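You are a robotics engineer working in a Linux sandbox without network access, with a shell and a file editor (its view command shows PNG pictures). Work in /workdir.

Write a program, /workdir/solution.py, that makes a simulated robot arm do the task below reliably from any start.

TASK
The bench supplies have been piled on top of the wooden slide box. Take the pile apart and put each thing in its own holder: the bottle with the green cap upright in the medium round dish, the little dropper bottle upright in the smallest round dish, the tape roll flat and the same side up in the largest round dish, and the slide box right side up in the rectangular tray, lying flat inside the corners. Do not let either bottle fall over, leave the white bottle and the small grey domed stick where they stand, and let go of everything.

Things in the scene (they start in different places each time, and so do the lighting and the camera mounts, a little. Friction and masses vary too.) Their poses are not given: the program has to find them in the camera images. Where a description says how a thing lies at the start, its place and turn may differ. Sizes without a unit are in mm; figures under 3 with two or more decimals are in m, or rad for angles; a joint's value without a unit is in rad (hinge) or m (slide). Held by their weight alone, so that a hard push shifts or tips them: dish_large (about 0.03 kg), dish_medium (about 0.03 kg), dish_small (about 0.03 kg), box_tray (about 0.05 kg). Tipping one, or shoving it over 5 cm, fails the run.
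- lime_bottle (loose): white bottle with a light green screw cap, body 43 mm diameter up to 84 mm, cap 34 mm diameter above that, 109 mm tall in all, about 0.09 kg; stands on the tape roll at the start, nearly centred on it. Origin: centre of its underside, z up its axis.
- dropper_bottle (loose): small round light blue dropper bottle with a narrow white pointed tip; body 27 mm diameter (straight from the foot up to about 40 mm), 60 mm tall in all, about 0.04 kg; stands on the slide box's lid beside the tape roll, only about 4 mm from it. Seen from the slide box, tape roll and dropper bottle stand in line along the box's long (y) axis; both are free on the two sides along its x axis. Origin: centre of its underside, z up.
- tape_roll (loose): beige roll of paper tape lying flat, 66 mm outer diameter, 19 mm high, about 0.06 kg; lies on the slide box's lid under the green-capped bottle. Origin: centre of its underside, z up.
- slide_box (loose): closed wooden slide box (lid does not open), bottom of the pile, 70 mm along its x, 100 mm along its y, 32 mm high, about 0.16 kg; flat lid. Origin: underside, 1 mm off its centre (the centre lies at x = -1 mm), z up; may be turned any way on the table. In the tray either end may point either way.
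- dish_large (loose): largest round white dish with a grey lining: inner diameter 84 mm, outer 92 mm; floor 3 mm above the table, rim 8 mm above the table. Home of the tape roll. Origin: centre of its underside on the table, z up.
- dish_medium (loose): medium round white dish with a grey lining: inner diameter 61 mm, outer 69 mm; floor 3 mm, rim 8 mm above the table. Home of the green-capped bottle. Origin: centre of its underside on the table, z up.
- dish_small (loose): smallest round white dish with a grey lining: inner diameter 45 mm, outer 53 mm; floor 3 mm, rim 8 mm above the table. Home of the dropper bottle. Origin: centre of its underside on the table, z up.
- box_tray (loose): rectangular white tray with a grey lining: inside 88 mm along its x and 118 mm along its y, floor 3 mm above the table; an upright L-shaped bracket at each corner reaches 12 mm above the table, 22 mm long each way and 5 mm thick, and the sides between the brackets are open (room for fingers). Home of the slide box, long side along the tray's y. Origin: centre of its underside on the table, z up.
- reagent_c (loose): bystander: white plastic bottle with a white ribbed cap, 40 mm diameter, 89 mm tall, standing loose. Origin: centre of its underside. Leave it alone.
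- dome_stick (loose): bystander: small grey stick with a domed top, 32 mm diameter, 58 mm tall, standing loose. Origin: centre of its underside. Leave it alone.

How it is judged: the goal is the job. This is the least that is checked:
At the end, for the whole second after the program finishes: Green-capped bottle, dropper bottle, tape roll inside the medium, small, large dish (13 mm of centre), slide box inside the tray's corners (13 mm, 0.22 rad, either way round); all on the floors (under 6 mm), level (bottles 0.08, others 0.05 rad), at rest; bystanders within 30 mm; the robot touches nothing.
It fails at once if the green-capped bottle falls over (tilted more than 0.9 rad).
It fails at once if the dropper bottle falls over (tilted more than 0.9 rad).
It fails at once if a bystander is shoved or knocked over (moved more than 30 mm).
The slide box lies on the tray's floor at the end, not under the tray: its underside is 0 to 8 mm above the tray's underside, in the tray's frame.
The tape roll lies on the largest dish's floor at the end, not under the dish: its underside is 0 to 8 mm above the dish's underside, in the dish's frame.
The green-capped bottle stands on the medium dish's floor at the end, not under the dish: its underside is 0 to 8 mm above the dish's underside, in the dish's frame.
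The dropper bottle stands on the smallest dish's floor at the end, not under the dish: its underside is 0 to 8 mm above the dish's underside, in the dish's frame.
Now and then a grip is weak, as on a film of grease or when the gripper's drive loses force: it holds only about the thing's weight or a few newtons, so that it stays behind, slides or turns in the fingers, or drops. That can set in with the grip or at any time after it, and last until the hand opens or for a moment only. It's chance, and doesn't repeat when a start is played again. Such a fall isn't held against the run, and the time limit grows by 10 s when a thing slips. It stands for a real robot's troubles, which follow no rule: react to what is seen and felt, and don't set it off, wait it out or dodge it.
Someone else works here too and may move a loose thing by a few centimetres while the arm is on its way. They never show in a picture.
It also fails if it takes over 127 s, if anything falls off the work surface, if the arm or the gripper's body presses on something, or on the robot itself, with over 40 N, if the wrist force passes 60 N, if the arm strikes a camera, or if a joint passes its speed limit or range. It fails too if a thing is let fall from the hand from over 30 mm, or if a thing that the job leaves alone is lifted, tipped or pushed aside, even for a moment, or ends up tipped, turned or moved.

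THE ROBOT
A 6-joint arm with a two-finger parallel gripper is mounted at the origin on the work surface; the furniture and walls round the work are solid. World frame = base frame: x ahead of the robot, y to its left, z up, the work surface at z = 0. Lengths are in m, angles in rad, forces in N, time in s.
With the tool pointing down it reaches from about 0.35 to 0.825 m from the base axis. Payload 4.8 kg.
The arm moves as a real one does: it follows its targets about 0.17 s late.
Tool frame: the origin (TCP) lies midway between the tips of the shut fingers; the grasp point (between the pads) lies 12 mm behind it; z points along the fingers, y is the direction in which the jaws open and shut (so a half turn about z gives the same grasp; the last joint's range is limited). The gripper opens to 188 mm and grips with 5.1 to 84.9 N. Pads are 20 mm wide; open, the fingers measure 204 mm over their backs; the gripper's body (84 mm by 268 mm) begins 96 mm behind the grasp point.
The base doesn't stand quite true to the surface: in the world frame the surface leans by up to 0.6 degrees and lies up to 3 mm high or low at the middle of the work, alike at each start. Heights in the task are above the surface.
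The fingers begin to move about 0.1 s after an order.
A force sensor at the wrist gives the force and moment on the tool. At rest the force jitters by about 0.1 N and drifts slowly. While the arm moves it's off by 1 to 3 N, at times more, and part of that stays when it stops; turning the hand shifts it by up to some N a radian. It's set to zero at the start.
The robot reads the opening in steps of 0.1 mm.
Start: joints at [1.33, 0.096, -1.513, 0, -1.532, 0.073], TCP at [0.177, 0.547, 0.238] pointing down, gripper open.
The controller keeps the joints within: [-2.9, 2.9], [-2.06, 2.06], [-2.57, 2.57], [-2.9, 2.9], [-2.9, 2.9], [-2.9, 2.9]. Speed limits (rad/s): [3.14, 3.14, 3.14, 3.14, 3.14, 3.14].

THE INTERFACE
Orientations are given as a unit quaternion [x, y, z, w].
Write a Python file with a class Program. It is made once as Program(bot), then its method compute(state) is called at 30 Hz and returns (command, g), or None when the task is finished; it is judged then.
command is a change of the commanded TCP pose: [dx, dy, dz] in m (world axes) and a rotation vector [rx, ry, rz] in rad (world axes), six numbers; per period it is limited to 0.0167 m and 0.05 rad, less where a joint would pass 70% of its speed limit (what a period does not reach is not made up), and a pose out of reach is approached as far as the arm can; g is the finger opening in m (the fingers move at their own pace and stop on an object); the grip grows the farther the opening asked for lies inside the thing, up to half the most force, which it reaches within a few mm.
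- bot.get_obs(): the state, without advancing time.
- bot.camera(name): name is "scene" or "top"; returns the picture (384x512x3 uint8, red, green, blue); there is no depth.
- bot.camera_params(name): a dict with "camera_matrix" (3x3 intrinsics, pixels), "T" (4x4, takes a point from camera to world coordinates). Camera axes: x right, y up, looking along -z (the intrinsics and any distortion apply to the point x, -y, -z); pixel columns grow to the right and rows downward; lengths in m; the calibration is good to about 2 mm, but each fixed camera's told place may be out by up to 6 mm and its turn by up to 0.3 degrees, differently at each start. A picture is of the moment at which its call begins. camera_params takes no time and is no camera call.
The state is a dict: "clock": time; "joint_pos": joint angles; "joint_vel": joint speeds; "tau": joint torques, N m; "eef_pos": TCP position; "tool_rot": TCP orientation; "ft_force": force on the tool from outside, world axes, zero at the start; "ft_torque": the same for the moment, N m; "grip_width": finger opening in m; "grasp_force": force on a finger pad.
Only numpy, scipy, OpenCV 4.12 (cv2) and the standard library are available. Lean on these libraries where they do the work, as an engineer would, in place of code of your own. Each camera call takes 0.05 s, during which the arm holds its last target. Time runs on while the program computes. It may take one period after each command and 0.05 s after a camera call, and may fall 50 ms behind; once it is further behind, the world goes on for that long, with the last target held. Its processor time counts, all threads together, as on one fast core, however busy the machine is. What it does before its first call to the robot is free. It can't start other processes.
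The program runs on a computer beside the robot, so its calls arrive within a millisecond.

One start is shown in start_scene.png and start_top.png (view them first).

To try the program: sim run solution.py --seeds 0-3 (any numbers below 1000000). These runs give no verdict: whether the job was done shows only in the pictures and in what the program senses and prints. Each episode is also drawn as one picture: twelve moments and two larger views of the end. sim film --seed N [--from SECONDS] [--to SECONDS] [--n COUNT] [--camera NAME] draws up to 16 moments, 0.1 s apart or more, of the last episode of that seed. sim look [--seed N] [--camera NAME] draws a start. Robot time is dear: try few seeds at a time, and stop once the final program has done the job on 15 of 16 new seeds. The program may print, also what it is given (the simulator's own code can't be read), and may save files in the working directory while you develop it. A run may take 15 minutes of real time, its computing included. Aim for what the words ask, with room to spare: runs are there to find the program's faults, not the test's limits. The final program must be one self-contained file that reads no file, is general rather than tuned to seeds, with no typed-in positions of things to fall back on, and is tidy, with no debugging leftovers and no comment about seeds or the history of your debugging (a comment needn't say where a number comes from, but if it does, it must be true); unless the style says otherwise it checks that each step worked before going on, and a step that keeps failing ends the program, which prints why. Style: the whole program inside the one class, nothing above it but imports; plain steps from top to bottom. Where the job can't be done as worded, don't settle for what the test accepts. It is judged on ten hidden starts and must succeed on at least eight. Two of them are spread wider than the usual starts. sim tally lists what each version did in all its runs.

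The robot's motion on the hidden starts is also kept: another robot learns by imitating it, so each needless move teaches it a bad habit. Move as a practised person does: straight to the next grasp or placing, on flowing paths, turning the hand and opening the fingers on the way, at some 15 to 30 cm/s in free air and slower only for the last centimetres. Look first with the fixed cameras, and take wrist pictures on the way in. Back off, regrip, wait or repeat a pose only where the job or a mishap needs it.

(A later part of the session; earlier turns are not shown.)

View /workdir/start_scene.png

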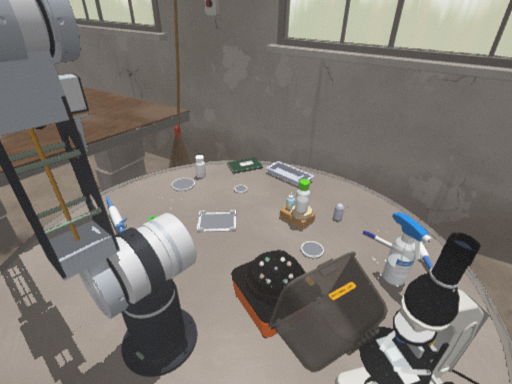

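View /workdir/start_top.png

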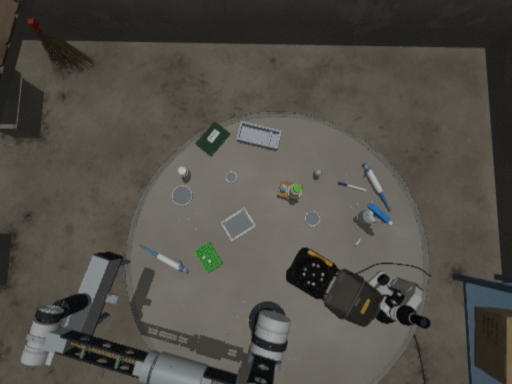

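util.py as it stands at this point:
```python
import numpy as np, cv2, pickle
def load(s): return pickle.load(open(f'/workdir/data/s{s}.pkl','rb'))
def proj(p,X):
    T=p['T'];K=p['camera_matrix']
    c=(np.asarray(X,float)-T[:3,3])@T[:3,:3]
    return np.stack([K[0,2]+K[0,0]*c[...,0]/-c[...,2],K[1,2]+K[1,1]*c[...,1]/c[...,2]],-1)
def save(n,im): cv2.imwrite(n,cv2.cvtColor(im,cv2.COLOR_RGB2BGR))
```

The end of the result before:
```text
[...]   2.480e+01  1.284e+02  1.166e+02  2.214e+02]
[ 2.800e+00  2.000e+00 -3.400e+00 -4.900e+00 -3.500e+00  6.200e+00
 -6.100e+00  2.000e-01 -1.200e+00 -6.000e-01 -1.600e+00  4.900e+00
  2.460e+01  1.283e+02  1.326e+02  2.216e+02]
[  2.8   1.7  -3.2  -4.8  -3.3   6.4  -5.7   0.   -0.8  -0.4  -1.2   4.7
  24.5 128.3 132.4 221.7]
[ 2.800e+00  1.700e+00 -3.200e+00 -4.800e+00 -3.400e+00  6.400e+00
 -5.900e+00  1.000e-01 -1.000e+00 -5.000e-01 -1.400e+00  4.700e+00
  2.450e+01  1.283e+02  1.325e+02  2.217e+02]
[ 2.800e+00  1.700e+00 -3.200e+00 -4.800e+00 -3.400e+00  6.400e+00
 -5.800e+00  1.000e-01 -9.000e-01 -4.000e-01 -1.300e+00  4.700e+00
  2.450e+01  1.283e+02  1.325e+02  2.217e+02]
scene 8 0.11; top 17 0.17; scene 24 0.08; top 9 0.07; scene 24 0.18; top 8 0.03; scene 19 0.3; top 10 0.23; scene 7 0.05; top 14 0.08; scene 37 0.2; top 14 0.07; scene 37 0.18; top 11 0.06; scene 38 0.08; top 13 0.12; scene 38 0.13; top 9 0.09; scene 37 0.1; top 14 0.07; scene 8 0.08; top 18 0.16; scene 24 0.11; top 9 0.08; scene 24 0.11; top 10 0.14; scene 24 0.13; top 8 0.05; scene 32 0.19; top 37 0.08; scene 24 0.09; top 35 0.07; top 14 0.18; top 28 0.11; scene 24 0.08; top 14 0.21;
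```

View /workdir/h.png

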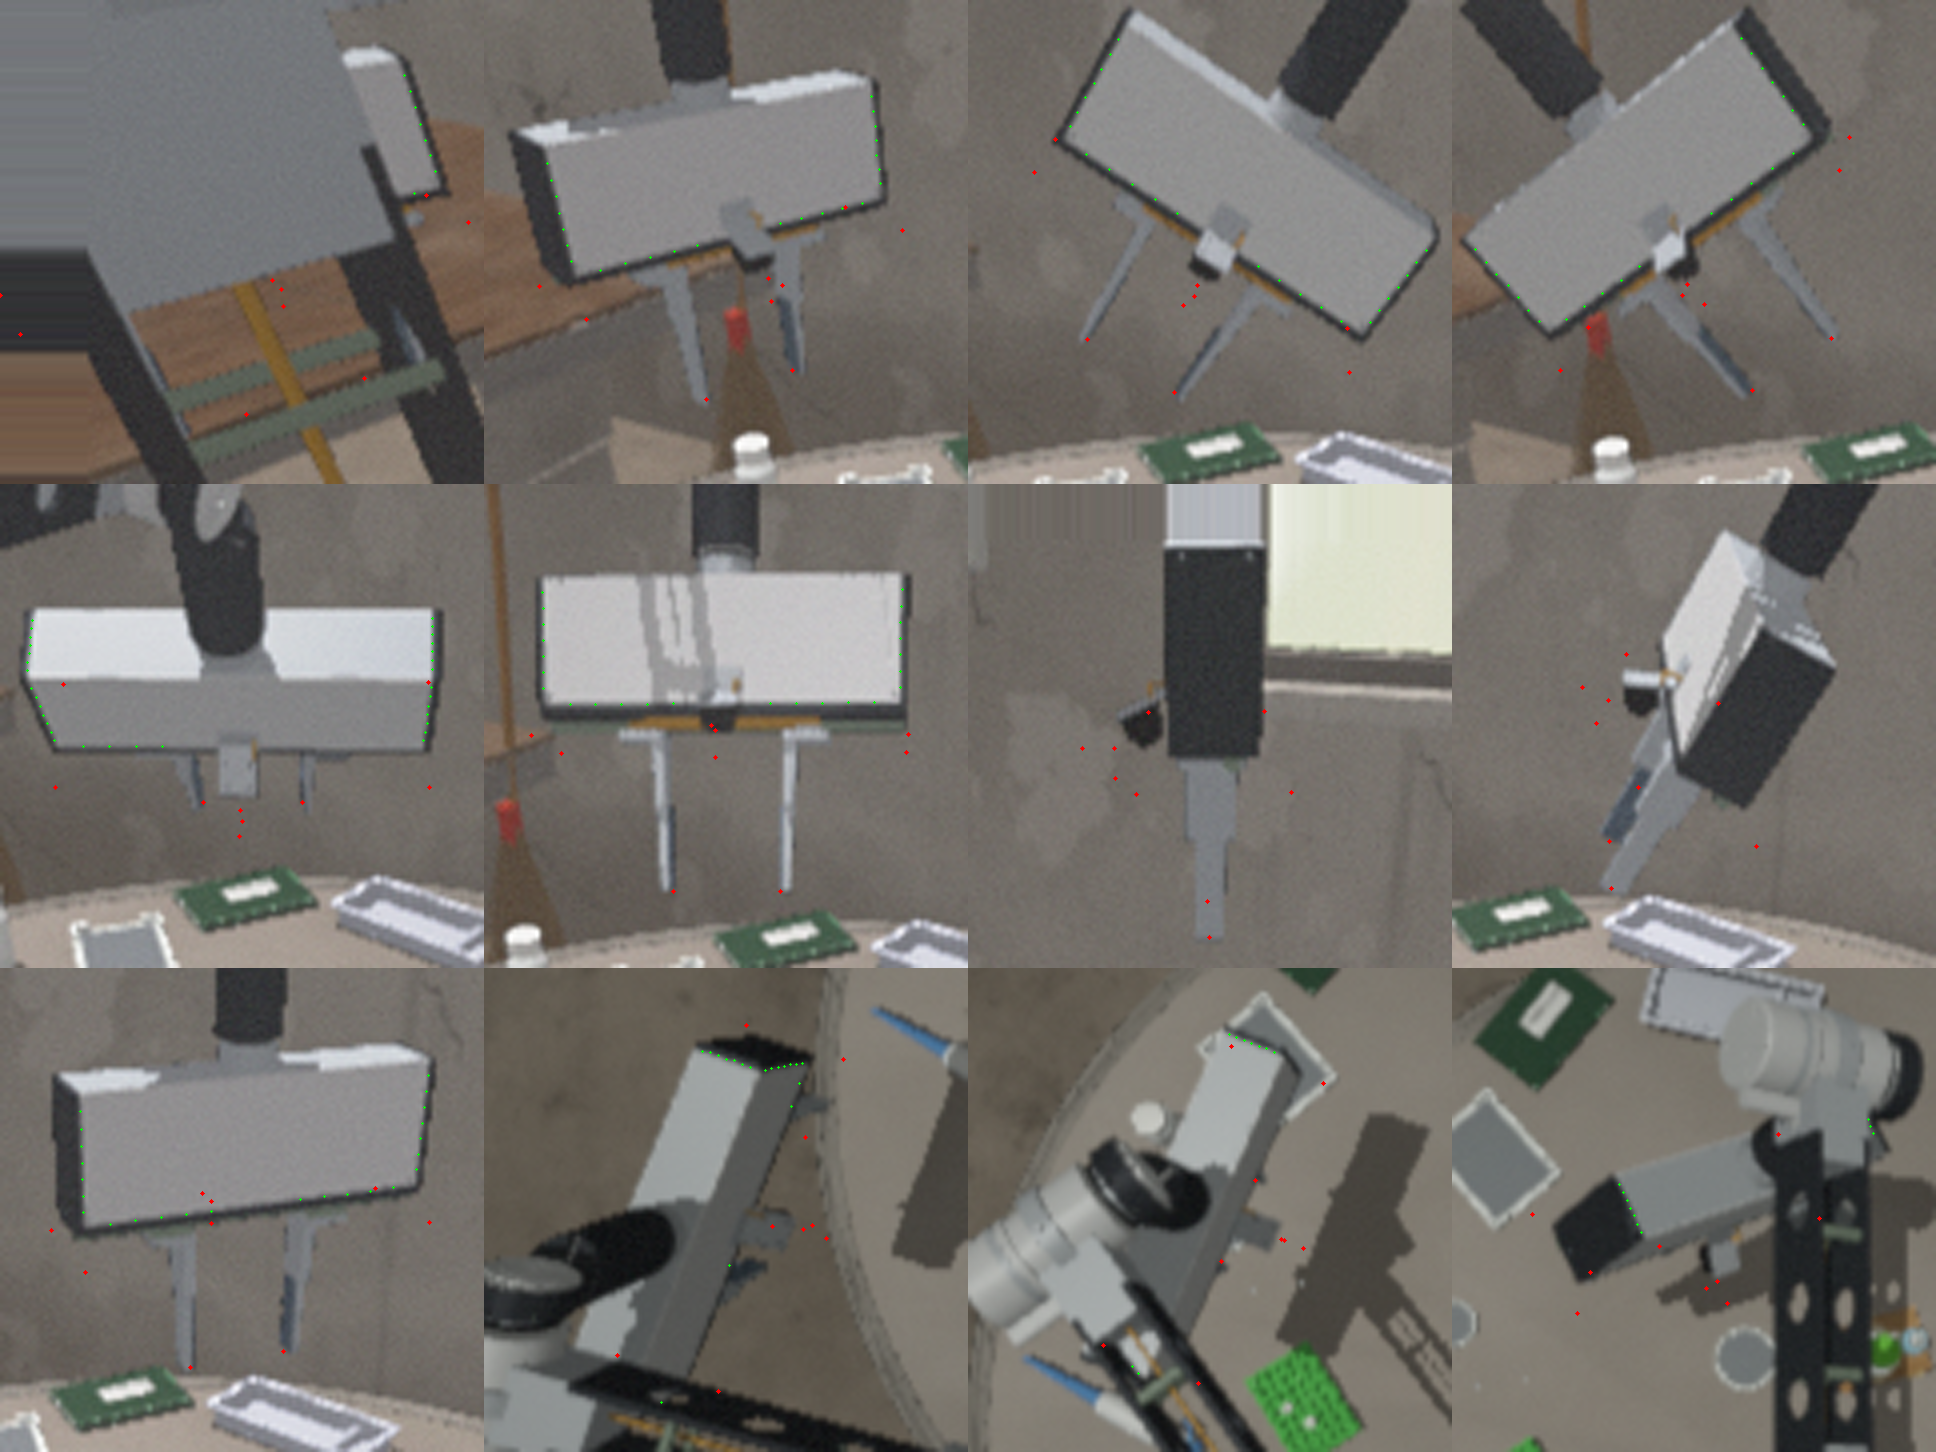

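```bash
cd /workdir; cat > col.py <<'E'
from util import *
import matplotlib; matplotlib.use('Agg')
E
python3 col.py; python3 - <<'E'
from util import *
def cap(im):
    h=cv2.cvtColor(im,cv2.COLOR_RGB2HSV)
    m=((h[...,0]>35)&(h[...,0]<54)&(h[...,1]>130)&(h[...,2]>70)).astype(np.uint8)
    n,l,s,c=cv2.connectedComponentsWithStats(m); i=1+np.argmax(s[1:,4]); return c[i]
G=np.stack(np.meshgrid(np.arange(.4,.7,.02),np.arange(-.3,.4,.02),[0]),-1).reshape(-1,3)
S=np.full((900,1800,3),255,np.uint8);tiles=[]
for s in range(24):
    d=load(s);A=[];B=[]
    for k,cam in enumerate(('top','scene')):
        im=d[cam][0];u=proj(d[cam+'_p'],G).astype(int);t=np.median(im[u[:,1],u[:,0]],0)
        c=cap(im);p=d[cam+'_p'];K=p['camera_matrix'];r=p['T'][:3,:3]@[(c[0]-K[0,2])/K[0,0],-(c[1]-K[1,2])/K[0,0],-1];r/=np.linalg.norm(r)
        M=np.eye(3)-np.outer(r,r);A.append(M);B.append(M@p['T'][:3,3])
        c=c.astype(int);L=np.log((im+4.)/(t+4));a=L[...,0]-L[...,1];b=L[...,2]-L[...,1]
        sl=np.s_[c[1]-16:c[1]+16,c[0]-20:c[0]+20] if k==0 else np.s_[c[1]-6:c[1]+46,c[0]-20:c[0]+24]
        for aa,bb,cc in zip(a[sl].ravel(),b[sl].ravel(),im[sl].reshape(-1,3)):
            x,y=int(500+aa*450),int(250-bb*450)
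            if 0<=x<900 and 0<=y<900:S[y:y+2,k*900+x:k*900+x+2]=cc
        if s in(0,2,6,11,20,23):
            v=np.clip(np.stack([128+a*500,128+L.mean(2)*150,128+b*500],-1),0,255).astype(np.uint8)
            tiles.append(cv2.resize(v[110:290,130:430] if k==0 else v[130:310,130:430],None,fx=2,fy=2,interpolation=cv2.INTER_NEAREST))
    print(s,t,np.round(np.linalg.solve(sum(A),sum(B)),3))
for k in(0,1):
    for v in np.arange(-1,1,.2): cv2.line(S,(k*900+int(500+v*450),0),(k*900+int(500+v*450),899),(0,0,0) if abs(v)<.01 else (200,200,200))
for v in np.arange(-1.4,.6,.2): cv2.line(S,(0,int(250-v*450)),(1799,int(250-v*450)),(0,0,0) if abs(v)<.01 else (200,200,200))
save('h.png',S);save('h2.png',np.vstack([np.hstack(tiles[0:6:2]),np.hstack(tiles[1:6:2]),np.hstack(tiles[6::2]),np.hstack(tiles[7::2])]))
E
```

View /workdir/h.png

View /workdir/h2.png

```text
0 [168. 157. 149.] [ 0.429 -0.1    0.15 ]
1 [162. 148. 134.] [0.555 0.021 0.149]
2 [166. 153. 143.] [0.542 0.41  0.146]
3 [160. 149. 140.] [0.589 0.187 0.151]
4 [177. 163. 150.] [ 0.456 -0.105  0.155]
5 [197. 179. 165.] [0.534 0.082 0.153]
6 [173. 159. 153.] [0.535 0.315 0.156]
7 [190. 176. 164.] [0.668 0.086 0.147]
8 [187. 167. 151.] [0.656 0.164 0.156]
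9 [191. 176. 167.] [ 0.484 -0.246  0.15 ]
10 [162. 147. 136.] [0.622 0.175 0.155]
11 [145. 133. 125.] [0.43  0.45  0.143]
12 [163. 152. 144.] [ 0.453 -0.078  0.15 ]
13 [157. 147. 140.] [0.446 0.348 0.147]
14 [149. 139. 130.] [0.542 0.14  0.152]
15 [177. 163. 154.] [0.629 0.29  0.148]
16 [180. 164. 153.] [0.593 0.211 0.154]
17 [174. 154. 140.] [0.611 0.011 0.154]
18 [175. 158. 147.] [0.565 0.197 0.147]
19 [144. 133. 123.] [0.623 0.117 0.141]
20 [145. 135. 127.] [ 0.466 -0.198  0.157]
21 [192. 179. 168.] [ 0.484 -0.244  0.158]
22 [176. 161. 149.] [0.534 0.261 0.143]
23 [170. 155. 142.] [0.452 0.438 0.149]
Traceback (most recent call last):
  File "/workdir/col.py", line 2, in <module>
    import matplotlib; matplotlib.use('Agg')
    ^^^^^^^^^^^^^^^^^
ModuleNotFoundError: No module named 'matplotlib'
```

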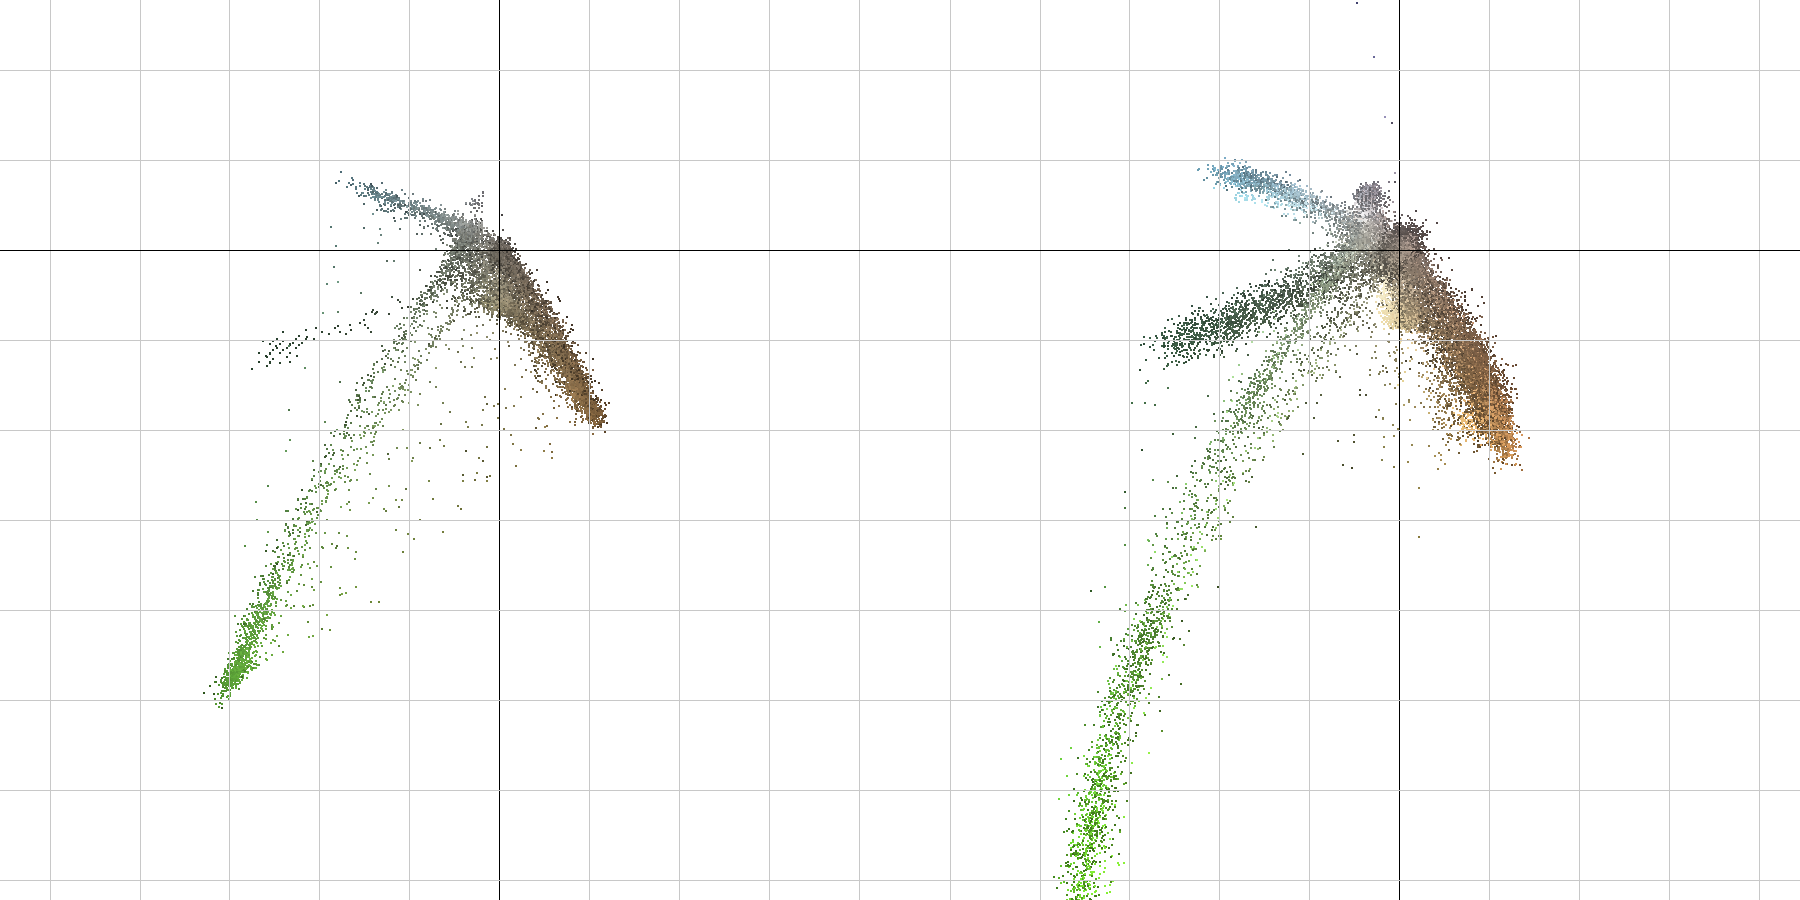

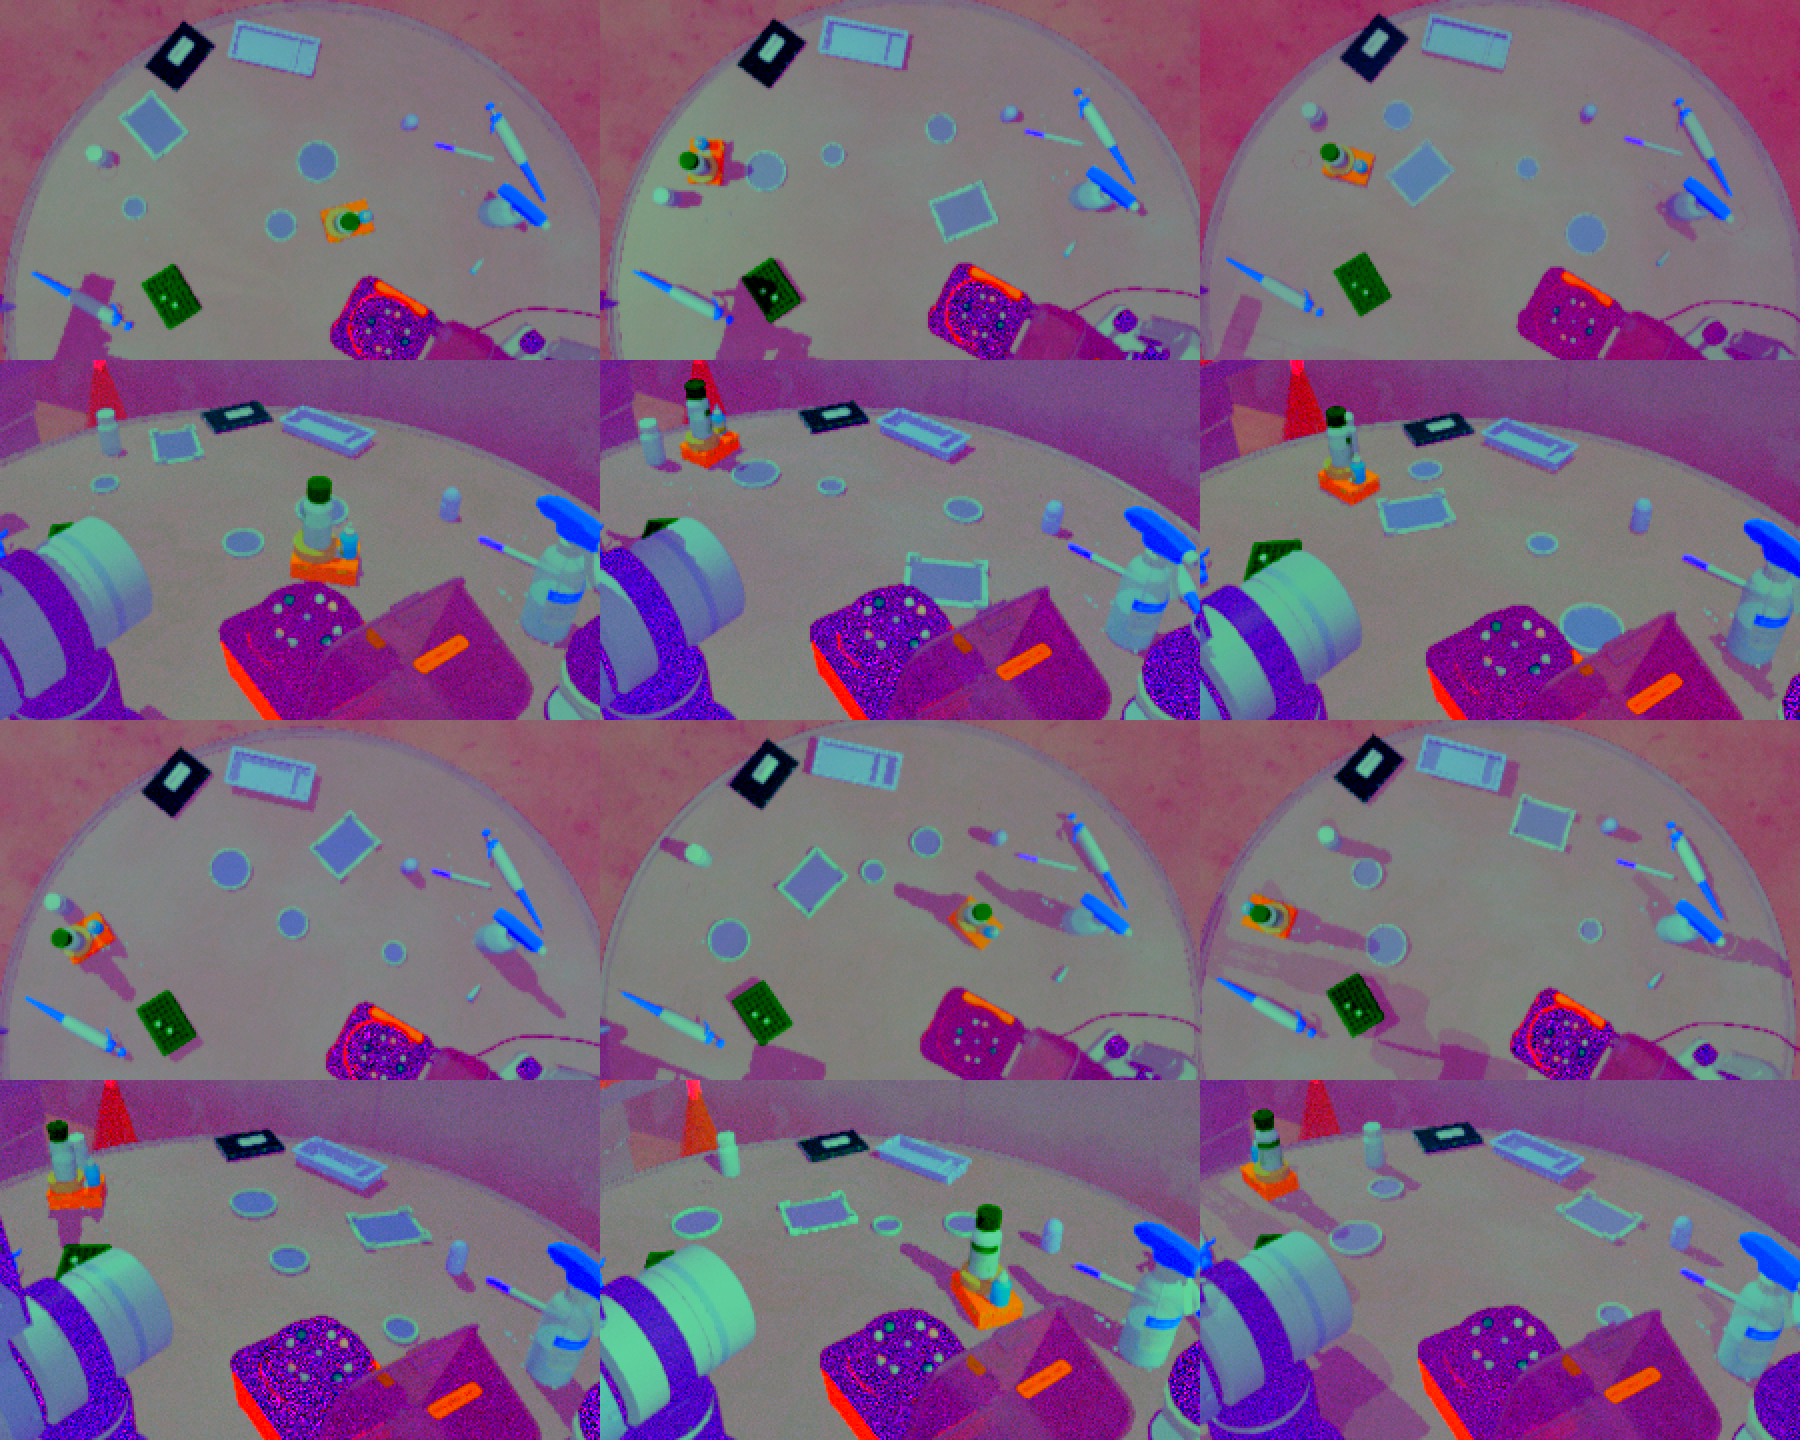

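```bash
cd /workdir; python3 - <<'E'
from util import *
from scipy.spatial.transform import Rotation as R
from scipy.optimize import least_squares
L=pickle.load(open('data/exp1.pkl','rb'))[0]+pickle.load(open('data/exp2.pkl','rb'))[0]
L=L[::5]
q=np.array([l[0]['joint_pos'] for l in L]);p=np.array([l[0]['eef_pos'] for l in L]);r=R.from_quat([l[0]['tool_rot'] for l in L])
def f(x):
    h,l1,l2,off,t,e,s=x
    a=q[:,1];b=q[:,1]-q[:,2]
    w=np.c_[s+l1*np.sin(a)+l2*np.sin(b)+e*np.cos(b),off+0*a,h+l1*np.cos(a)+l2*np.cos(b)-e*np.sin(b)]
    return (R.from_euler('z',q[:,0]).apply(w)+r.apply([0,0,t])-p).ravel()
s=least_squares(f,[.2,.45,.45,0,.4,0,0]);print(s.x,np.abs(s.fun).max())
E
```

```text
[ 2.41851287e-01  3.85993540e-01  5.31941657e-01 -4.14881075e-02
  3.67834093e-01  4.04625288e-04  4.77470628e-03] 0.02876692111193968
```

```bash
cd /workdir; cat > head.py <<'E'
import itertools
from types import SimpleNamespace

import cv2
import numpy as np
from scipy.optimize import least_squares
from scipy.spatial.transform import Rotation


class Program:
    """Takes the pile apart from the top down and puts each thing in its holder.

    Everything is worked out in the bench frame, whose plane z = 0 is the work surface.
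    A pose is [x, y, z, yaw]; for a thing, z is the height of its underside.
    """

    # Size in x and y, height, the colour it is known by and the heights between which that shows.
    SHAPES = {
        "lime_bottle": ((0.043, 0.043), 0.109, "green", (0.088, 0.109)),
        "dropper_bottle": ((0.027, 0.027), 0.060, "blue", (0.002, 0.042)),
        "tape_roll": ((0.066, 0.066), 0.019, "beige", (0.0, 0.019)),
        "slide_box": ((0.070, 0.100), 0.032, "wood", (0.0, 0.032)),
        "box_tray": ((0.098, 0.128), 0.012, "grey", (0.0, 0.007)),
        "dish_large": ((0.092, 0.092), 0.008, "grey", (0.0, 0.008)),
        "dish_medium": ((0.069, 0.069), 0.008, "grey", (0.0, 0.008)),
        "dish_small": ((0.053, 0.053), 0.008, "grey", (0.0, 0.008)),
        "reagent_c": ((0.040, 0.040), 0.089, "grey", (0.0, 0.084)),
        "dome_stick": ((0.032, 0.032), 0.058, "grey", (0.0, 0.052)),
    }
    HOMES = {"lime_bottle": "dish_medium", "dropper_bottle": "dish_small",
             "tape_roll": "dish_large", "slide_box": "box_tray"}
    SQUARE = ("slide_box", "box_tray")
    CAP_DIAMETER = 0.034
    FLOOR = 0.003

    # The surface in the base frame, z = a x + b y + c, measured by touching it with the fingertips.
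    SURFACE = (0.0018, -0.0097, 0.0020)
    # The light part of the gripper's body, measured in pictures: half thickness, half length,
    # and how far its lower and upper edges lie behind the fingertips.
    HAND_FACE = (0.0245, 0.1283, 0.1325, 0.2217)
    CAMERA_DOUBT = 0.0035  # spread of a camera's told place (m) and turn (rad)

E
cat > vision.py <<'E'
    # ------------------------------------------------------------------ geometry

    @staticmethod
    def wrap(angle):
        """The smallest turn that equals `angle`, a half turn making no difference."""
        return (angle + np.pi / 2) % np.pi - np.pi / 2

    @staticmethod
    def block(*spans):
        """Corners of the block with the given spans in x, y and z."""
        return np.array(list(itertools.product(*spans)), float)

    @staticmethod
    def posed(points, pose):
        c, s = np.cos(pose[3]), np.sin(pose[3])
        return points @ np.array([[c, s, 0], [-s, c, 0], [0, 0, 1]]) + pose[:3]

    def solid(self, name, pose, coloured=False):
        """Points whose convex hull is the thing, or its coloured part."""
        (width, length), height, _, band = self.SHAPES[name]
        levels = band if coloured else (0, height)
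        if name in self.SQUARE:
            return self.posed(self.block((-width / 2, width / 2), (-length / 2, length / 2), levels), pose)
        if coloured and name == "lime_bottle":
            width = self.CAP_DIAMETER
        turn = np.linspace(0, 2 * np.pi, 24, endpoint=False)
        ring = width / 2 * np.c_[np.cos(turn), np.sin(turn)]
        return self.posed(np.vstack([np.c_[ring, np.full(24, z)] for z in levels]), pose)

    def hand_frame(self, state):
        """Fingertip place, and the hand's turn with z pointing up the hand, in the bench frame."""
        turn = self.lean.inv() * Rotation.from_quat(state["tool_rot"]) * Rotation.from_euler("x", np.pi)
        return self.lean.inv().apply(state["eef_pos"] - [0, 0, self.SURFACE[2]]), turn

    def robot_blocks(self, state):
        """Rough blocks round the fingers, hand and arm links, for telling what they hide."""
        tip, turn = self.hand_frame(state)
        jaw = state["grip_width"] / 2
        hand = [self.block((-0.028, 0.028), (-0.136, 0.136), (0.112, 0.225)),
                self.block((-0.062, 0), (-0.016, 0.016), (0.112, 0.155))]
        for side in (-1, 1):
            hand.append(self.block((-0.011, 0.011), (side * jaw, side * (jaw + 0.010)), (0, 0.06)))
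            hand.append(self.block((-0.018, 0.018), (side * jaw, side * (jaw + 0.018)), (0.06, 0.115)))
        hand.append(self.block((-0.03, 0.03), (-0.03, 0.03), (0.225, 0.40)))
        q = state["joint_pos"]
        upper = Rotation.from_euler("ZY", [q[0], q[1]])
        fore = Rotation.from_euler("ZY", [q[0], q[1] - q[2]])
        shoulder = np.array([0, 0, 0.242])
        elbow = shoulder + upper.apply([0, 0, 0.386])
        arm = [shoulder + upper.apply(self.block((-0.07, 0.07), (-0.14, 0.10), (-0.07, 0.07))),
               shoulder + upper.apply(self.block((-0.05, 0.05), (-0.07, 0.07), (0, 0.386))),
               elbow + fore.apply(self.block((-0.06, 0.06), (-0.09, 0.12), (-0.06, 0.06))),
               elbow + fore.apply(self.block((-0.045, 0.045), (-0.045, 0.045), (0, 0.532))),
               elbow + fore.apply(self.block((-0.04, 0.04), (-0.07, 0.08), (0.49, 0.575)))]
        return [tip + turn.apply(part) for part in hand], arm

    # ------------------------------------------------------------------ cameras

    def project(self, camera, points, error=None):
        """Pixels of bench points, allowing for the error in the camera's told pose."""
        lens, place, axes = self.cameras[camera] if error is None else self.corrected(camera, error)
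        seen = (points - place) @ axes
        return lens[:2, 2] + seen[..., :2] * [lens[0, 0], -lens[1, 1]] / -seen[..., 2:]

    def unproject(self, camera, pixel, height, error=None):
        """The bench point at the given height that shows at a pixel."""
        lens, place, axes = self.cameras[camera] if error is None else self.corrected(camera, error)
        ray = axes @ np.r_[(pixel - lens[:2, 2]) / [lens[0, 0], -lens[1, 1]], -1]
        return place + ray * (height - place[2]) / ray[2]

    def corrected(self, camera, error):
        lens, place, axes = self.told[camera]
        return lens, place + error[:3], cv2.Rodrigues(error[3:].copy())[0] @ axes

    def error_rows(self, camera, measure):
        """measure(error) at no error, and its derivatives by the twelve errors of the two cameras."""
        value = measure(np.zeros(6))
        rows = np.zeros((len(value), 12))
        first = 6 * list(self.told).index(camera)
        for i, nudge in enumerate(1e-3 * np.eye(6)):
            rows[:, first + i] = (measure(nudge) - value) / 1e-3
        return value, rows

    def outline(self, camera, points):
        return cv2.convexHull(self.project(camera, points).astype(np.float32))[:, 0]

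    def paint(self, mask, camera, solids, rim=2):
        """Marks the solids' silhouettes, grown by a thin rim, in a picture-sized mask."""
        for points in solids:
            outline = np.round(self.outline(camera, points) * 16).astype(np.int32)
            cv2.fillConvexPoly(mask, outline, 1, shift=4)
            if rim:
                cv2.polylines(mask, [outline], True, 1, rim, shift=4)
        return mask

    def picture(self, camera):
        """A picture as brightness and colour relative to the table's, and what the robot hides."""
        state = self.bot.get_obs()
        rgb = self.bot.camera(camera).astype(np.float32) + 4
        spots = self.project(camera, self.block(np.arange(0.4, 0.7, 0.02), np.arange(-0.3, 0.4, 0.02), [0]))
        hand, arm = self.robot_blocks(state)
        arm_mask = self.paint(np.zeros(rgb.shape[:2], np.uint8), camera, arm + hand[-1:])
        hidden = self.paint(arm_mask.copy(), camera, hand)
        cols, rows = np.round(spots).astype(int).T
        table = np.median(np.log(rgb[rows, cols][hidden[rows, cols] == 0]), axis=0)
        return SimpleNamespace(camera=camera, state=state, rgb=rgb, table=table.astype(np.float32),
                               arm=arm_mask, hidden=hidden)

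    @staticmethod
    def likeness(view, colour, window):
        """How much each pixel of a window has the named colour, from 0 to 1."""
        def ramp(value, low, high):
            return np.clip((value - low) / (high - low), 0, 1)

        r, g, b = cv2.split(np.log(view.rgb[window]) - view.table)
        red, blue = r - g, b - g
        lit = ramp(g, -1.3, -1.0)
        if colour == "green":
            return ramp(np.minimum(-red / 0.55, -blue / 0.85), 0.15, 0.75) * ramp(red - blue, -0.15, 0.05)
        if colour == "blue":
            return ramp(-red, 0.09, 0.24) * ramp(blue, -0.02, 0.04) * ramp(blue, 0.34, 0.26) * lit
        if colour == "wood":
            return ramp(red, 0.03, 0.15) * ramp(-blue, 0.03, 0.15) * ramp(g, -1.7, -1.4)
        if colour == "beige":
            return ramp(np.minimum(-blue, -blue - 1.85 * red), 0.02, 0.10) * ramp(red, -0.14, -0.08) * lit
        if colour == "grey":
            return ramp(blue - red, 0.02, 0.10) * ramp(red, -0.22, -0.14) * lit
        return np.maximum(ramp(np.hypot(red, blue), 0.04, 0.08), ramp(g, -0.8, -1.0))  # not table

    def sight_hand(self, view):
        """Finds the light-to-dark edges of the gripper's body, whose true place is known."""
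        thick, long, low, high = self.HAND_FACE
        spread = np.linspace(-0.75, 0.75, 7)
        edges = []  # point, direction along the edge, direction to the dark side, face normal
        for s, t in itertools.product((-1, 1), repeat=2):
            edges += [[(s * thick, t * y, low), (0, 1, 0), (0, 0, -1), (s, 0, 0)]
                      for y in np.linspace(0.035, 0.11, 5)]
            edges += [[(s * thick, t * long, z), (0, 0, 1), (0, t, 0), (s, 0, 0)]
                      for z in (high + low + spread * (high - low)) / 2]
            edges += [[(s * thick * x, t * long, high), (1, 0, 0), (0, t, 0), (0, 0, 1)]
                      for x in (0.15, 0.4, 0.65)]
        tip, turn = self.hand_frame(view.state)
        points, along, darkward, facing = np.moveaxis(np.array(edges) @ turn.as_matrix().T, 1, 0)
        points = points + tip
        pixels = self.project(view.camera, points)
        tangent = self.project(view.camera, points + 0.001 * along) - pixels
        normal = tangent[:, ::-1] * [-1, 1] / np.linalg.norm(tangent, axis=1, keepdims=True)
        outward = self.project(view.camera, points + 0.001 * darkward) - pixels
        normal *= np.sign(np.sum(normal * outward, axis=1, keepdims=True))

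        steps = np.arange(-4.75, 4.76, 0.25)
        probes = (pixels[:, None] + normal[:, None] * steps[:, None]).astype(np.float32)
        profile = cv2.remap(view.rgb, probes, None, cv2.INTER_LINEAR).mean(axis=2)
        light, dark, steps = profile[:, :-6], profile[:, 6:], steps[3:-3]
        fall = light - dark
        best = np.arange(len(fall)), fall.argmax(axis=1)
        weight = np.maximum(fall - 0.7 * fall[best][:, None], 1e-6) * (abs(steps - steps[best[1], None]) < 1.5)
        offset = weight @ steps / weight.sum(axis=1)

        sight = self.cameras[view.camera][1] - points
        good = np.sum(sight * facing, axis=1) > 0.3 * np.linalg.norm(sight, axis=1)
        good &= (dark[best] < 0.7 * light[best]) & (abs(offset) < 3.6)
        good &= cv2.remap(view.arm, probes[:, 19:20].copy(), None, cv2.INTER_NEAREST, borderValue=1)[:, 0] == 0
        if good.any():
            points, normal, found = points[good], normal[good], (pixels + normal * offset[:, None])[good]
            value, rows = self.error_rows(view.camera, lambda error: np.sum(
                (self.project(view.camera, points, error) - found) * normal, axis=1))
            self.hand_sightings = self.hand_sightings[-23:] + [np.c_[rows, value] / 0.5]

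    def calibrate(self):
        """Corrects both cameras so that they agree with the hand's true place and with each other."""
        system = np.vstack([np.c_[np.eye(12) / self.CAMERA_DOUBT, np.zeros(12)]]
                           + self.hand_sightings + self.shared_sightings)
        rows, value = system[:, :12], system[:, 12]

        def loss(squares):  # plain squares for the told poses, Cauchy for the sightings
            terms = np.array([np.log1p(squares), 1 / (1 + squares), np.zeros_like(squares)])
            terms[0, :12], terms[1, :12] = squares[:12], 1
            return terms

        self.errors = least_squares(lambda e: rows @ e + value, self.errors, lambda e: rows.copy(), loss=loss,
                                    x_scale=self.CAMERA_DOUBT, ftol=1e-4, max_nfev=12).x
        for camera, error in zip(self.told, self.errors.reshape(2, 6)):
            self.cameras[camera] = self.corrected(camera, error)

    def tie_cameras(self):
        """Notes that whatever both cameras see well is in one and the same place for both."""
        for name in list(self.HOMES.values()) + ["lime_bottle"]:
            sightings = self.sightings[name]
            if len(sightings) == 2 and min(s.seen * s.fit for s in sightings.values()) > 0.6:
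                parts = [self.error_rows(camera, lambda error: self.unproject(camera, s.pixel, s.height, error)[:2])
                         for camera, s in sightings.items()]
                self.shared_sightings.append(np.c_[parts[0][1] - parts[1][1], parts[0][0] - parts[1][0]] / 0.0015)

    # ------------------------------------------------------------------ finding things

    def where(self, name):
        """A thing's pose from its latest sightings, under the present camera corrections."""
        if name == self.held:
            return self.held_pose(self.state)
        if not self.sightings[name]:
            return self.assumed[name].copy()
        sightings = self.sightings[name].values()
        weights = np.array([s.seen * s.fit * (2 if s.camera == "top" else 1) for s in sightings]) ** 2
        places = [self.unproject(s.camera, s.pixel, s.height) for s in sightings]
        yaw = np.angle(weights @ np.exp([2j * s.pose[3] for s in sightings])) / 2
        return np.r_[np.average(places, axis=0, weights=weights)[:2], self.assumed[name][2], yaw]

    def assume(self, name, pose):
        self.assumed[name], self.sightings[name] = np.array(pose), {}

    def hidden_from(self, view, name, pose):
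        """Mask of the pixels where the robot or another thing may stand in front of this one."""
        eye = self.cameras[view.camera][1]
        solids = []
        for other in self.assumed:
            if other != name and other not in self.HOMES.values():
                at = self.held_pose(view.state) if other == self.held else self.where(other)
                level = abs(at[2] - pose[2]) < 0.01 and name not in self.HOMES.values()
                if np.linalg.norm((at - pose)[:2]) < 0.35 and (
                        np.linalg.norm(at[:2] - eye[:2]) < np.linalg.norm(pose[:2] - eye[:2]) if level
                        else at[2] > pose[2] - 0.005):
                    solids.append(self.solid(other, at))
        return self.paint(view.hidden.copy(), view.camera, solids, rim=1)

    def template(self, camera, name, pose):
        """A kernel, positive just inside the thing's silhouette and negative just outside it."""
        middle = np.r_[pose[:2], pose[2] + np.mean(self.SHAPES[name][3])]
        centre = self.project(camera, middle)
        outline = self.outline(camera, self.solid(name, pose, coloured=True)) - centre
        half = int(abs(outline).max()) + 5
        fine = np.zeros((4 * (2 * half + 1),) * 2, np.uint8)
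        cv2.fillConvexPoly(fine, np.round(((outline + half) * 4 + 1.5) * 16).astype(np.int32), 255, shift=4)
        inside = cv2.resize(fine.astype(np.float32) / 255, None, fx=0.25, fy=0.25, interpolation=cv2.INTER_AREA)
        kernel = cv2.GaussianBlur(inside, (0, 0), 0.6) - cv2.GaussianBlur(inside, (0, 0), 1.6)
        return kernel / np.sum(kernel * inside), centre, middle[2]

    def match(self, view, name, pose, reach, turns=(0,), hidden=None, count=1):
        """The best fits of a thing's silhouette within `reach` of a pose, best first."""
        hidden = self.hidden_from(view, name, pose) if hidden is None else hidden
        kernels = [self.template(view.camera, name, pose + [0, 0, 0, turn]) for turn in turns]
        _, centre, height = kernels[0]
        bounds = self.project(view.camera, self.block((-reach, reach), (-reach, reach), [0]) + [*pose[:2], height])
        pad = max(len(kernel) for kernel, _, _ in kernels) // 2 + 2
        low = np.clip(bounds.min(axis=0) - pad, 0, [500, 372]).astype(int)
        high = np.maximum(bounds.max(axis=0) + pad + 1, low + 12).astype(int)
        window = np.s_[low[1]:high[1], low[0]:high[0]]
        shown = 1 - hidden[window].astype(np.float32)
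        evidence = (self.likeness(view, self.SHAPES[name][2], window) - 0.5) * shown
        scores = np.array([cv2.filter2D(evidence, -1, kernel, borderType=cv2.BORDER_CONSTANT)
                           for kernel, _, _ in kernels])
        lens, place, axes = self.cameras[view.camera]
        cols, rows = np.meshgrid(np.arange(shown.shape[1]) + low[0], np.arange(shown.shape[0]) + low[1])
        rays = np.dstack([(cols - lens[0, 2]) / lens[0, 0], (lens[1, 2] - rows) / lens[1, 1], -np.ones(cols.shape)])
        rays = rays @ axes.T
        ground = place[:2] + rays[..., :2] * (height - place[2]) / rays[..., 2:]
        peaks = np.where(np.linalg.norm(ground - pose[:2], axis=2) < reach, scores.max(axis=0), -1)

        fits = []
        for _ in range(count):
            peak = np.array(np.unravel_index(peaks.argmax(), peaks.shape)[::-1])
            cv2.circle(peaks, tuple(map(int, peak)), 6, -1.0, -1)
            zoom = np.array([[0.125, 0, peak[0] - 1], [0, 0.125, peak[1] - 1]])
            fine = np.array([cv2.warpAffine(score, zoom, (17, 17), flags=cv2.INTER_LANCZOS4 | cv2.WARP_INVERSE_MAP)
                             for score in scores])
            k, row, col = np.unravel_index(fine.argmax(), fine.shape)
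            pixel, turn = peak - 1 + np.array([col, row]) / 8, turns[k]
            if 0 < k < len(turns) - 1:
                before, top, after = fine[k - 1:k + 2].max(axis=(1, 2))
                turn += (turns[1] - turns[0]) * (after - before) / (4 * top - 2 * before - 2 * after + 1e-9)
            kernel = abs(kernels[k][0])
            seen = np.sum(kernel * cv2.getRectSubPix(shown, kernel.shape, tuple(pixel))) / kernel.sum()
            found = np.r_[self.unproject(view.camera, pixel + low, height)[:2], pose[2], pose[3] + turn]
            fits.append(SimpleNamespace(camera=view.camera, pixel=pixel + low, height=height, pose=found,
                                        seen=seen, fit=fine.max() / max(seen, 0.3), time=view.state["clock"]))
        return fits

    def refine(self, view, name, pose, reach=0.012, hidden=None):
        turns = np.linspace(-0.12, 0.12, 5) if name in self.SQUARE else (0,)
        return self.match(view, name, pose, reach, turns, hidden)[0]

    def search(self, views, name, around, reach, heights):
        """Finds a thing afresh: candidates from the top view, judged by both views."""
        turns = np.arange(16) * np.pi / 16 if name in self.SQUARE else (0,)
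        best = (0, [])
        for height in heights:
            start = np.r_[around[:2], height, 0]
            hidden = views["top"].hidden
            if self.SHAPES[name][2] == "grey":
                known = [self.solid(other, self.where(other)) for other in self.assumed if other != name]
                hidden = self.paint(hidden.copy(), "top", known, rim=0)
            else:
                hidden = self.hidden_from(views["top"], name, start)
            for rough in self.match(views["top"], name, start, reach, turns, hidden, 4 if reach > 0.1 else 1):
                top = self.refine(views["top"], name, rough.pose, hidden=hidden)
                side = self.refine(views["scene"], name, top.pose, reach=0.022 if reach > 0.1 else 0.01)
                score = top.fit * min(1, 2 * top.seen) + 0.4 * side.fit * side.seen
                if top.fit > 0.4 and score > best[0]:
                    best = score, [top, side]
        if best[0]:
            self.assume(name, best[1][0].pose)
            self.sightings[name] = {s.camera: s for s in best[1] if s.fit > 0.4 and (s.seen > 0.6 or s.camera == "top")}
        return best[0] > 0

    def map_clutter(self, views):
        """Points on top of everything else on the bench, by carving space with the two silhouettes."""
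        grid = np.stack(np.meshgrid(np.arange(0.15, 0.95, 0.01), np.arange(-0.62, 0.65, 0.01)), axis=-1)
        filled = np.ones((15,) + grid.shape[:2], bool)
        levels = 0.02 * np.arange(15)
        for camera, view in views.items():
            solid = (self.likeness(view, "other", np.s_[:, :]) > 0.5).astype(np.uint8)
            solid = cv2.morphologyEx(cv2.medianBlur(solid, 3), cv2.MORPH_CLOSE, np.ones((3, 3)))
            if camera == "top":
                known = [self.solid(name, self.where(name)) for name in self.assumed]
                solid[self.paint(cv2.dilate(view.hidden, np.ones((7, 7))), camera, known, rim=5) > 0] = 0
            for k, z in enumerate(levels):
                pixels = self.project(camera, np.dstack([grid, np.full(grid.shape[:2], z)]))
                filled[k] &= cv2.remap(solid, pixels.astype(np.float32), None, cv2.INTER_NEAREST) > 0
        tops = np.max(filled * (levels[:, None, None] + 0.015), axis=0)
        self.clutter = np.c_[grid[tops > 0], tops[tops > 0]]

    def survey(self, views):
        """Finds everything in the first two pictures."""
        for view in views.values():
            self.sight_hand(view)
        middle, box, tape = np.array([0.55, 0.05]), self.SHAPES["slide_box"][1], self.SHAPES["tape_roll"][1]
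        if not self.search(views, "lime_bottle", middle, 0.55, [box + tape]):
            raise RuntimeError("cannot find lime_bottle")
        pile = self.where("lime_bottle")
        self.assume("tape_roll", pile - [0, 0, tape, 0])
        for name, height in (("dropper_bottle", box), ("slide_box", 0)):
            if not self.search(views, name, pile, 0.075, [height]):
                raise RuntimeError(f"cannot find {name}")
        for name in list(self.SHAPES)[4:]:
            if not self.search(views, name, middle, 0.55, [0]) and name in self.HOMES.values():
                raise RuntimeError(f"cannot find {name}")
        self.tie_cameras()
        self.calibrate()
        self.map_clutter(views)
E
cat > init0.py <<'E'
    def __init__(self, bot):
        self.bot = bot
        a, b, c = self.SURFACE
        self.lean = Rotation.from_rotvec([b, -a, 0])
        self.told = {}
        for camera in ("scene", "top"):
            told = bot.camera_params(camera)
            to_bench = self.lean.inv().as_matrix()
            self.told[camera] = (told["camera_matrix"], to_bench @ (told["T"][:3, 3] - [0, 0, c]), to_bench @ told["T"][:3, :3])
        self.cameras, self.errors = dict(self.told), np.zeros(12)
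        self.hand_sightings, self.shared_sightings = [], []
        self.assumed, self.sightings = {}, {}
        self.held = None

E
cat > tv.py <<'E'
from util import *
import time,sys
cv2.setNumThreads(1)
exec(open('head.py').read()+open('init0.py').read()+open('vision.py').read())
class Bot:
    def __init__(s,d): s.d=d
    def get_obs(s): return s.d['st']
    def camera(s,n): return s.d[n][0] if isinstance(s.d[n],list) else s.d[n]
    def camera_params(s,n): return s.d[n+'_p']
if __name__=='__main__':
  tiles=[];D={}
  for s in range(24):
    P=Program(Bot(load(s)));t=time.process_time();V={c:P.picture(c) for c in('scene','top')}
    try:P.survey(V)
    except RuntimeError as e: print(s,e);continue
    print(s,'%.2fs'%(time.process_time()-t),' '.join(n[:7]+':'+'/'.join('%d'%(100*x.fit) for x in P.sightings[n].values()) for n in P.assumed))
    for n,S in P.sightings.items():
        if len(S)==2: D.setdefault(n,[]).append(np.r_[1e3*(P.unproject('scene',S['scene'].pixel,S['scene'].height)-P.unproject('top',S['top'].pixel,S['top'].height))[:2],57*P.wrap(S['scene'].pose[3]-S['top'].pose[3])])
    im=cv2.resize(P.bot.camera('top'),None,fx=2,fy=2,interpolation=cv2.INTER_CUBIC)
    for p in P.clutter:
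        if p[2]>.02: cv2.circle(im,tuple((P.project('top',np.r_[p[:2],0])*2+.5).astype(int)),1,(255,0,0) if p[2]>.19 else (255,255,0) if p[2]>.1 else (0,255,255),-1)
    for i,n in enumerate(P.assumed): cv2.polylines(im,[((P.outline('top',P.solid(n,P.where(n)))*2+.5)*16).astype(np.int32)],True,[(0,255,0),(255,255,0),(0,0,255),(255,0,0),(255,0,255),(255,0,0),(0,255,0),(0,0,255),(255,128,0),(0,0,0)][i],1,cv2.LINE_AA,4)
    tiles.append(im[200:600,240:840])
  for n in D: print(n,len(D[n]),np.round(np.mean(D[n],0),1),np.round(np.std(D[n],0),1),np.round(np.abs(D[n]).max(0),1))
  for k in(0,1): save(f'h{k}.png',np.vstack([np.hstack(tiles[12*k+i*3:12*k+i*3+3]) for i in range(4)]))
E
OMP_NUM_THREADS=1 OPENBLAS_NUM_THREADS=1 python3 tv.py
```

```text
0 0.30s lime_bo:83/96 tape_ro: dropper:71 slide_b:77/79 box_tra:93/89 dish_la:92 dish_me:95/94 dish_sm:93 reagent:75/85 dome_st:87/93
1 0.30s lime_bo:80/95 tape_ro: dropper:49/53 slide_b:90/92 box_tra:92/84 dish_la:94 dish_me:96/88 dish_sm:94/91 reagent:80/88 dome_st:92/96
2 cannot find dropper_bottle
3 0.29s lime_bo:83/101 tape_ro: dropper:41 slide_b:89/89 box_tra:82/82 dish_la:87/92 dish_me:88 dish_sm:86/85 reagent:71/92 dome_st:88/76
4 0.29s lime_bo:81/94 tape_ro: dropper:67 slide_b:75/74 box_tra:94/87 dish_la:94/95 dish_me:98 dish_sm:98/96 reagent:81/94 dome_st:80/93
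5 0.29s lime_bo:82/98 tape_ro: dropper:41 slide_b:87/92 box_tra:98/88 dish_la:99/72 dish_me:100/99 dish_sm:99 reagent:78/92 dome_st:85/91
6 cannot find dropper_bottle
7 0.29s lime_bo:84/100 tape_ro: dropper:43/50 slide_b:93/90 box_tra:92/55 dish_la:95 dish_me:96/98 dish_sm:95/96 reagent:78/91 dome_st:90/95
8 0.29s lime_bo:79/96 tape_ro: dropper:45/63 slide_b:85/85 box_tra:95/79 dish_la:98/47 dish_me:100 dish_sm:99/83 reagent:87/93 dome_st:81/93
9 0.28s lime_bo:86/96 tape_ro: dropper:41 slide_b:93/94 box_tra:95/89 dish_la:91 dish_me:93/94 dish_sm:96/94 reagent:78/90 dome_st:91/94
10 0.28s lime_bo:74/97 tape_ro: dropper:85 slide_b:75/85 box_tra:83 dish_la:88/80 dish_me:85/81 dish_sm:82 reagent:69/89 dome_st:92/95
11 0.29s lime_bo:82 tape_ro: dropper:49 slide_b:87 box_tra:92/82 dish_la:93/91 dish_me:95/89 dish_sm:93/87 reagent:84 dome_st:92/94
12 0.29s lime_bo:83/94 tape_ro: dropper:41/60 slide_b:88/90 box_tra:88/88 dish_la:92 dish_me:92 dish_sm:93 reagent:74/88 dome_st:91/94
13 cannot find dropper_bottle
14 0.30s lime_bo:87/99 tape_ro: dropper:42/60 slide_b:89/90 box_tra:85/80 dish_la:90/85 dish_me:90/85 dish_sm:88/81 reagent:71/87 dome_st:86/90
15 cannot find dropper_bottle
16 cannot find dropper_bottle
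17 0.30s lime_bo:79/93 tape_ro: dropper:42 slide_b:86/93 box_tra:97/86 dish_la:91 dish_me:94/71 dish_sm:95/88 reagent:80/90 dome_st:87/92
18 0.29s lime_bo:83/100 tape_ro: dropper:48/62 slide_b:86/84 box_tra:96 dish_la:96/94 dish_me:96/94 dish_sm:94/88 reagent:81/90 dome_st:88/90
19 0.28s lime_bo:78/99 tape_ro: dropper:62 slide_b:84/91 box_tra:97/90 dish_la:94/87 dish_me:74/59 dish_sm:98/101 reagent:66/90 dome_st:84/43
20 cannot find dropper_bottle
21 0.29s lime_bo:84/96 tape_ro: dropper:42/64 slide_b:87/67 box_tra:97/88 dish_la:93 dish_me:96/100 dish_sm:96 reagent:68/91 dome_st:85/82
22 cannot find dropper_bottle
23 0.28s lime_bo:82 tape_ro: dropper:76 slide_b:82 box_tra:82/74 dish_la:83 dish_me:84/73 dish_sm:83/51 reagent:84/87 dome_st:90/92
lime_bottle 15 [-1.3 -0.4  0. ] [1.5 0.6 0. ] [5.  1.7 0. ]
slide_box 15 [ 2.   1.3 -0.2] [1.2 0.8 2.1] [3.9 2.7 5. ]
box_tray 15 [-0.3 -0.  -0. ] [1.  0.4 0.5] [3.2 0.9 1. ]
dish_medium 13 [0.7 0.7 0. ] [1.7 2.1 0. ] [6.1 7.9 0. ]
reagent_c 16 [4.8 4.  0. ] [1.7 1.3 0. ] [8.4 6.3 0. ]
dome_stick 17 [-0.5 -1.3  0. ] [1.3 0.9 0. ] [2.5 3.4 0. ]
dropper_bottle 7 [1.9 1.3 0. ] [1.6 0.9 0. ] [4.9 2.7 0. ]
dish_small 12 [0.8 0.3 0. ] [1.2 1.  0. ] [3.3 3.1 0. ]
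dish_large 9 [0.4 0.1 0. ] [0.7 0.5 0. ] [2.2 1.  0. ]
Traceback (most recent call last):
  File "/workdir/tv.py", line 25, in <module>
    for k in(0,1): save(f'h{k}.png',np.vstack([np.hstack(tiles[12*k+i*3:12*k+i*3+3]) for i in range(4)]))
                                               ~~~~~~~~~^^^^^^^^^^^^^^^^^^^^^^^^^^^^
ValueError: need at least one array to concatenate
```

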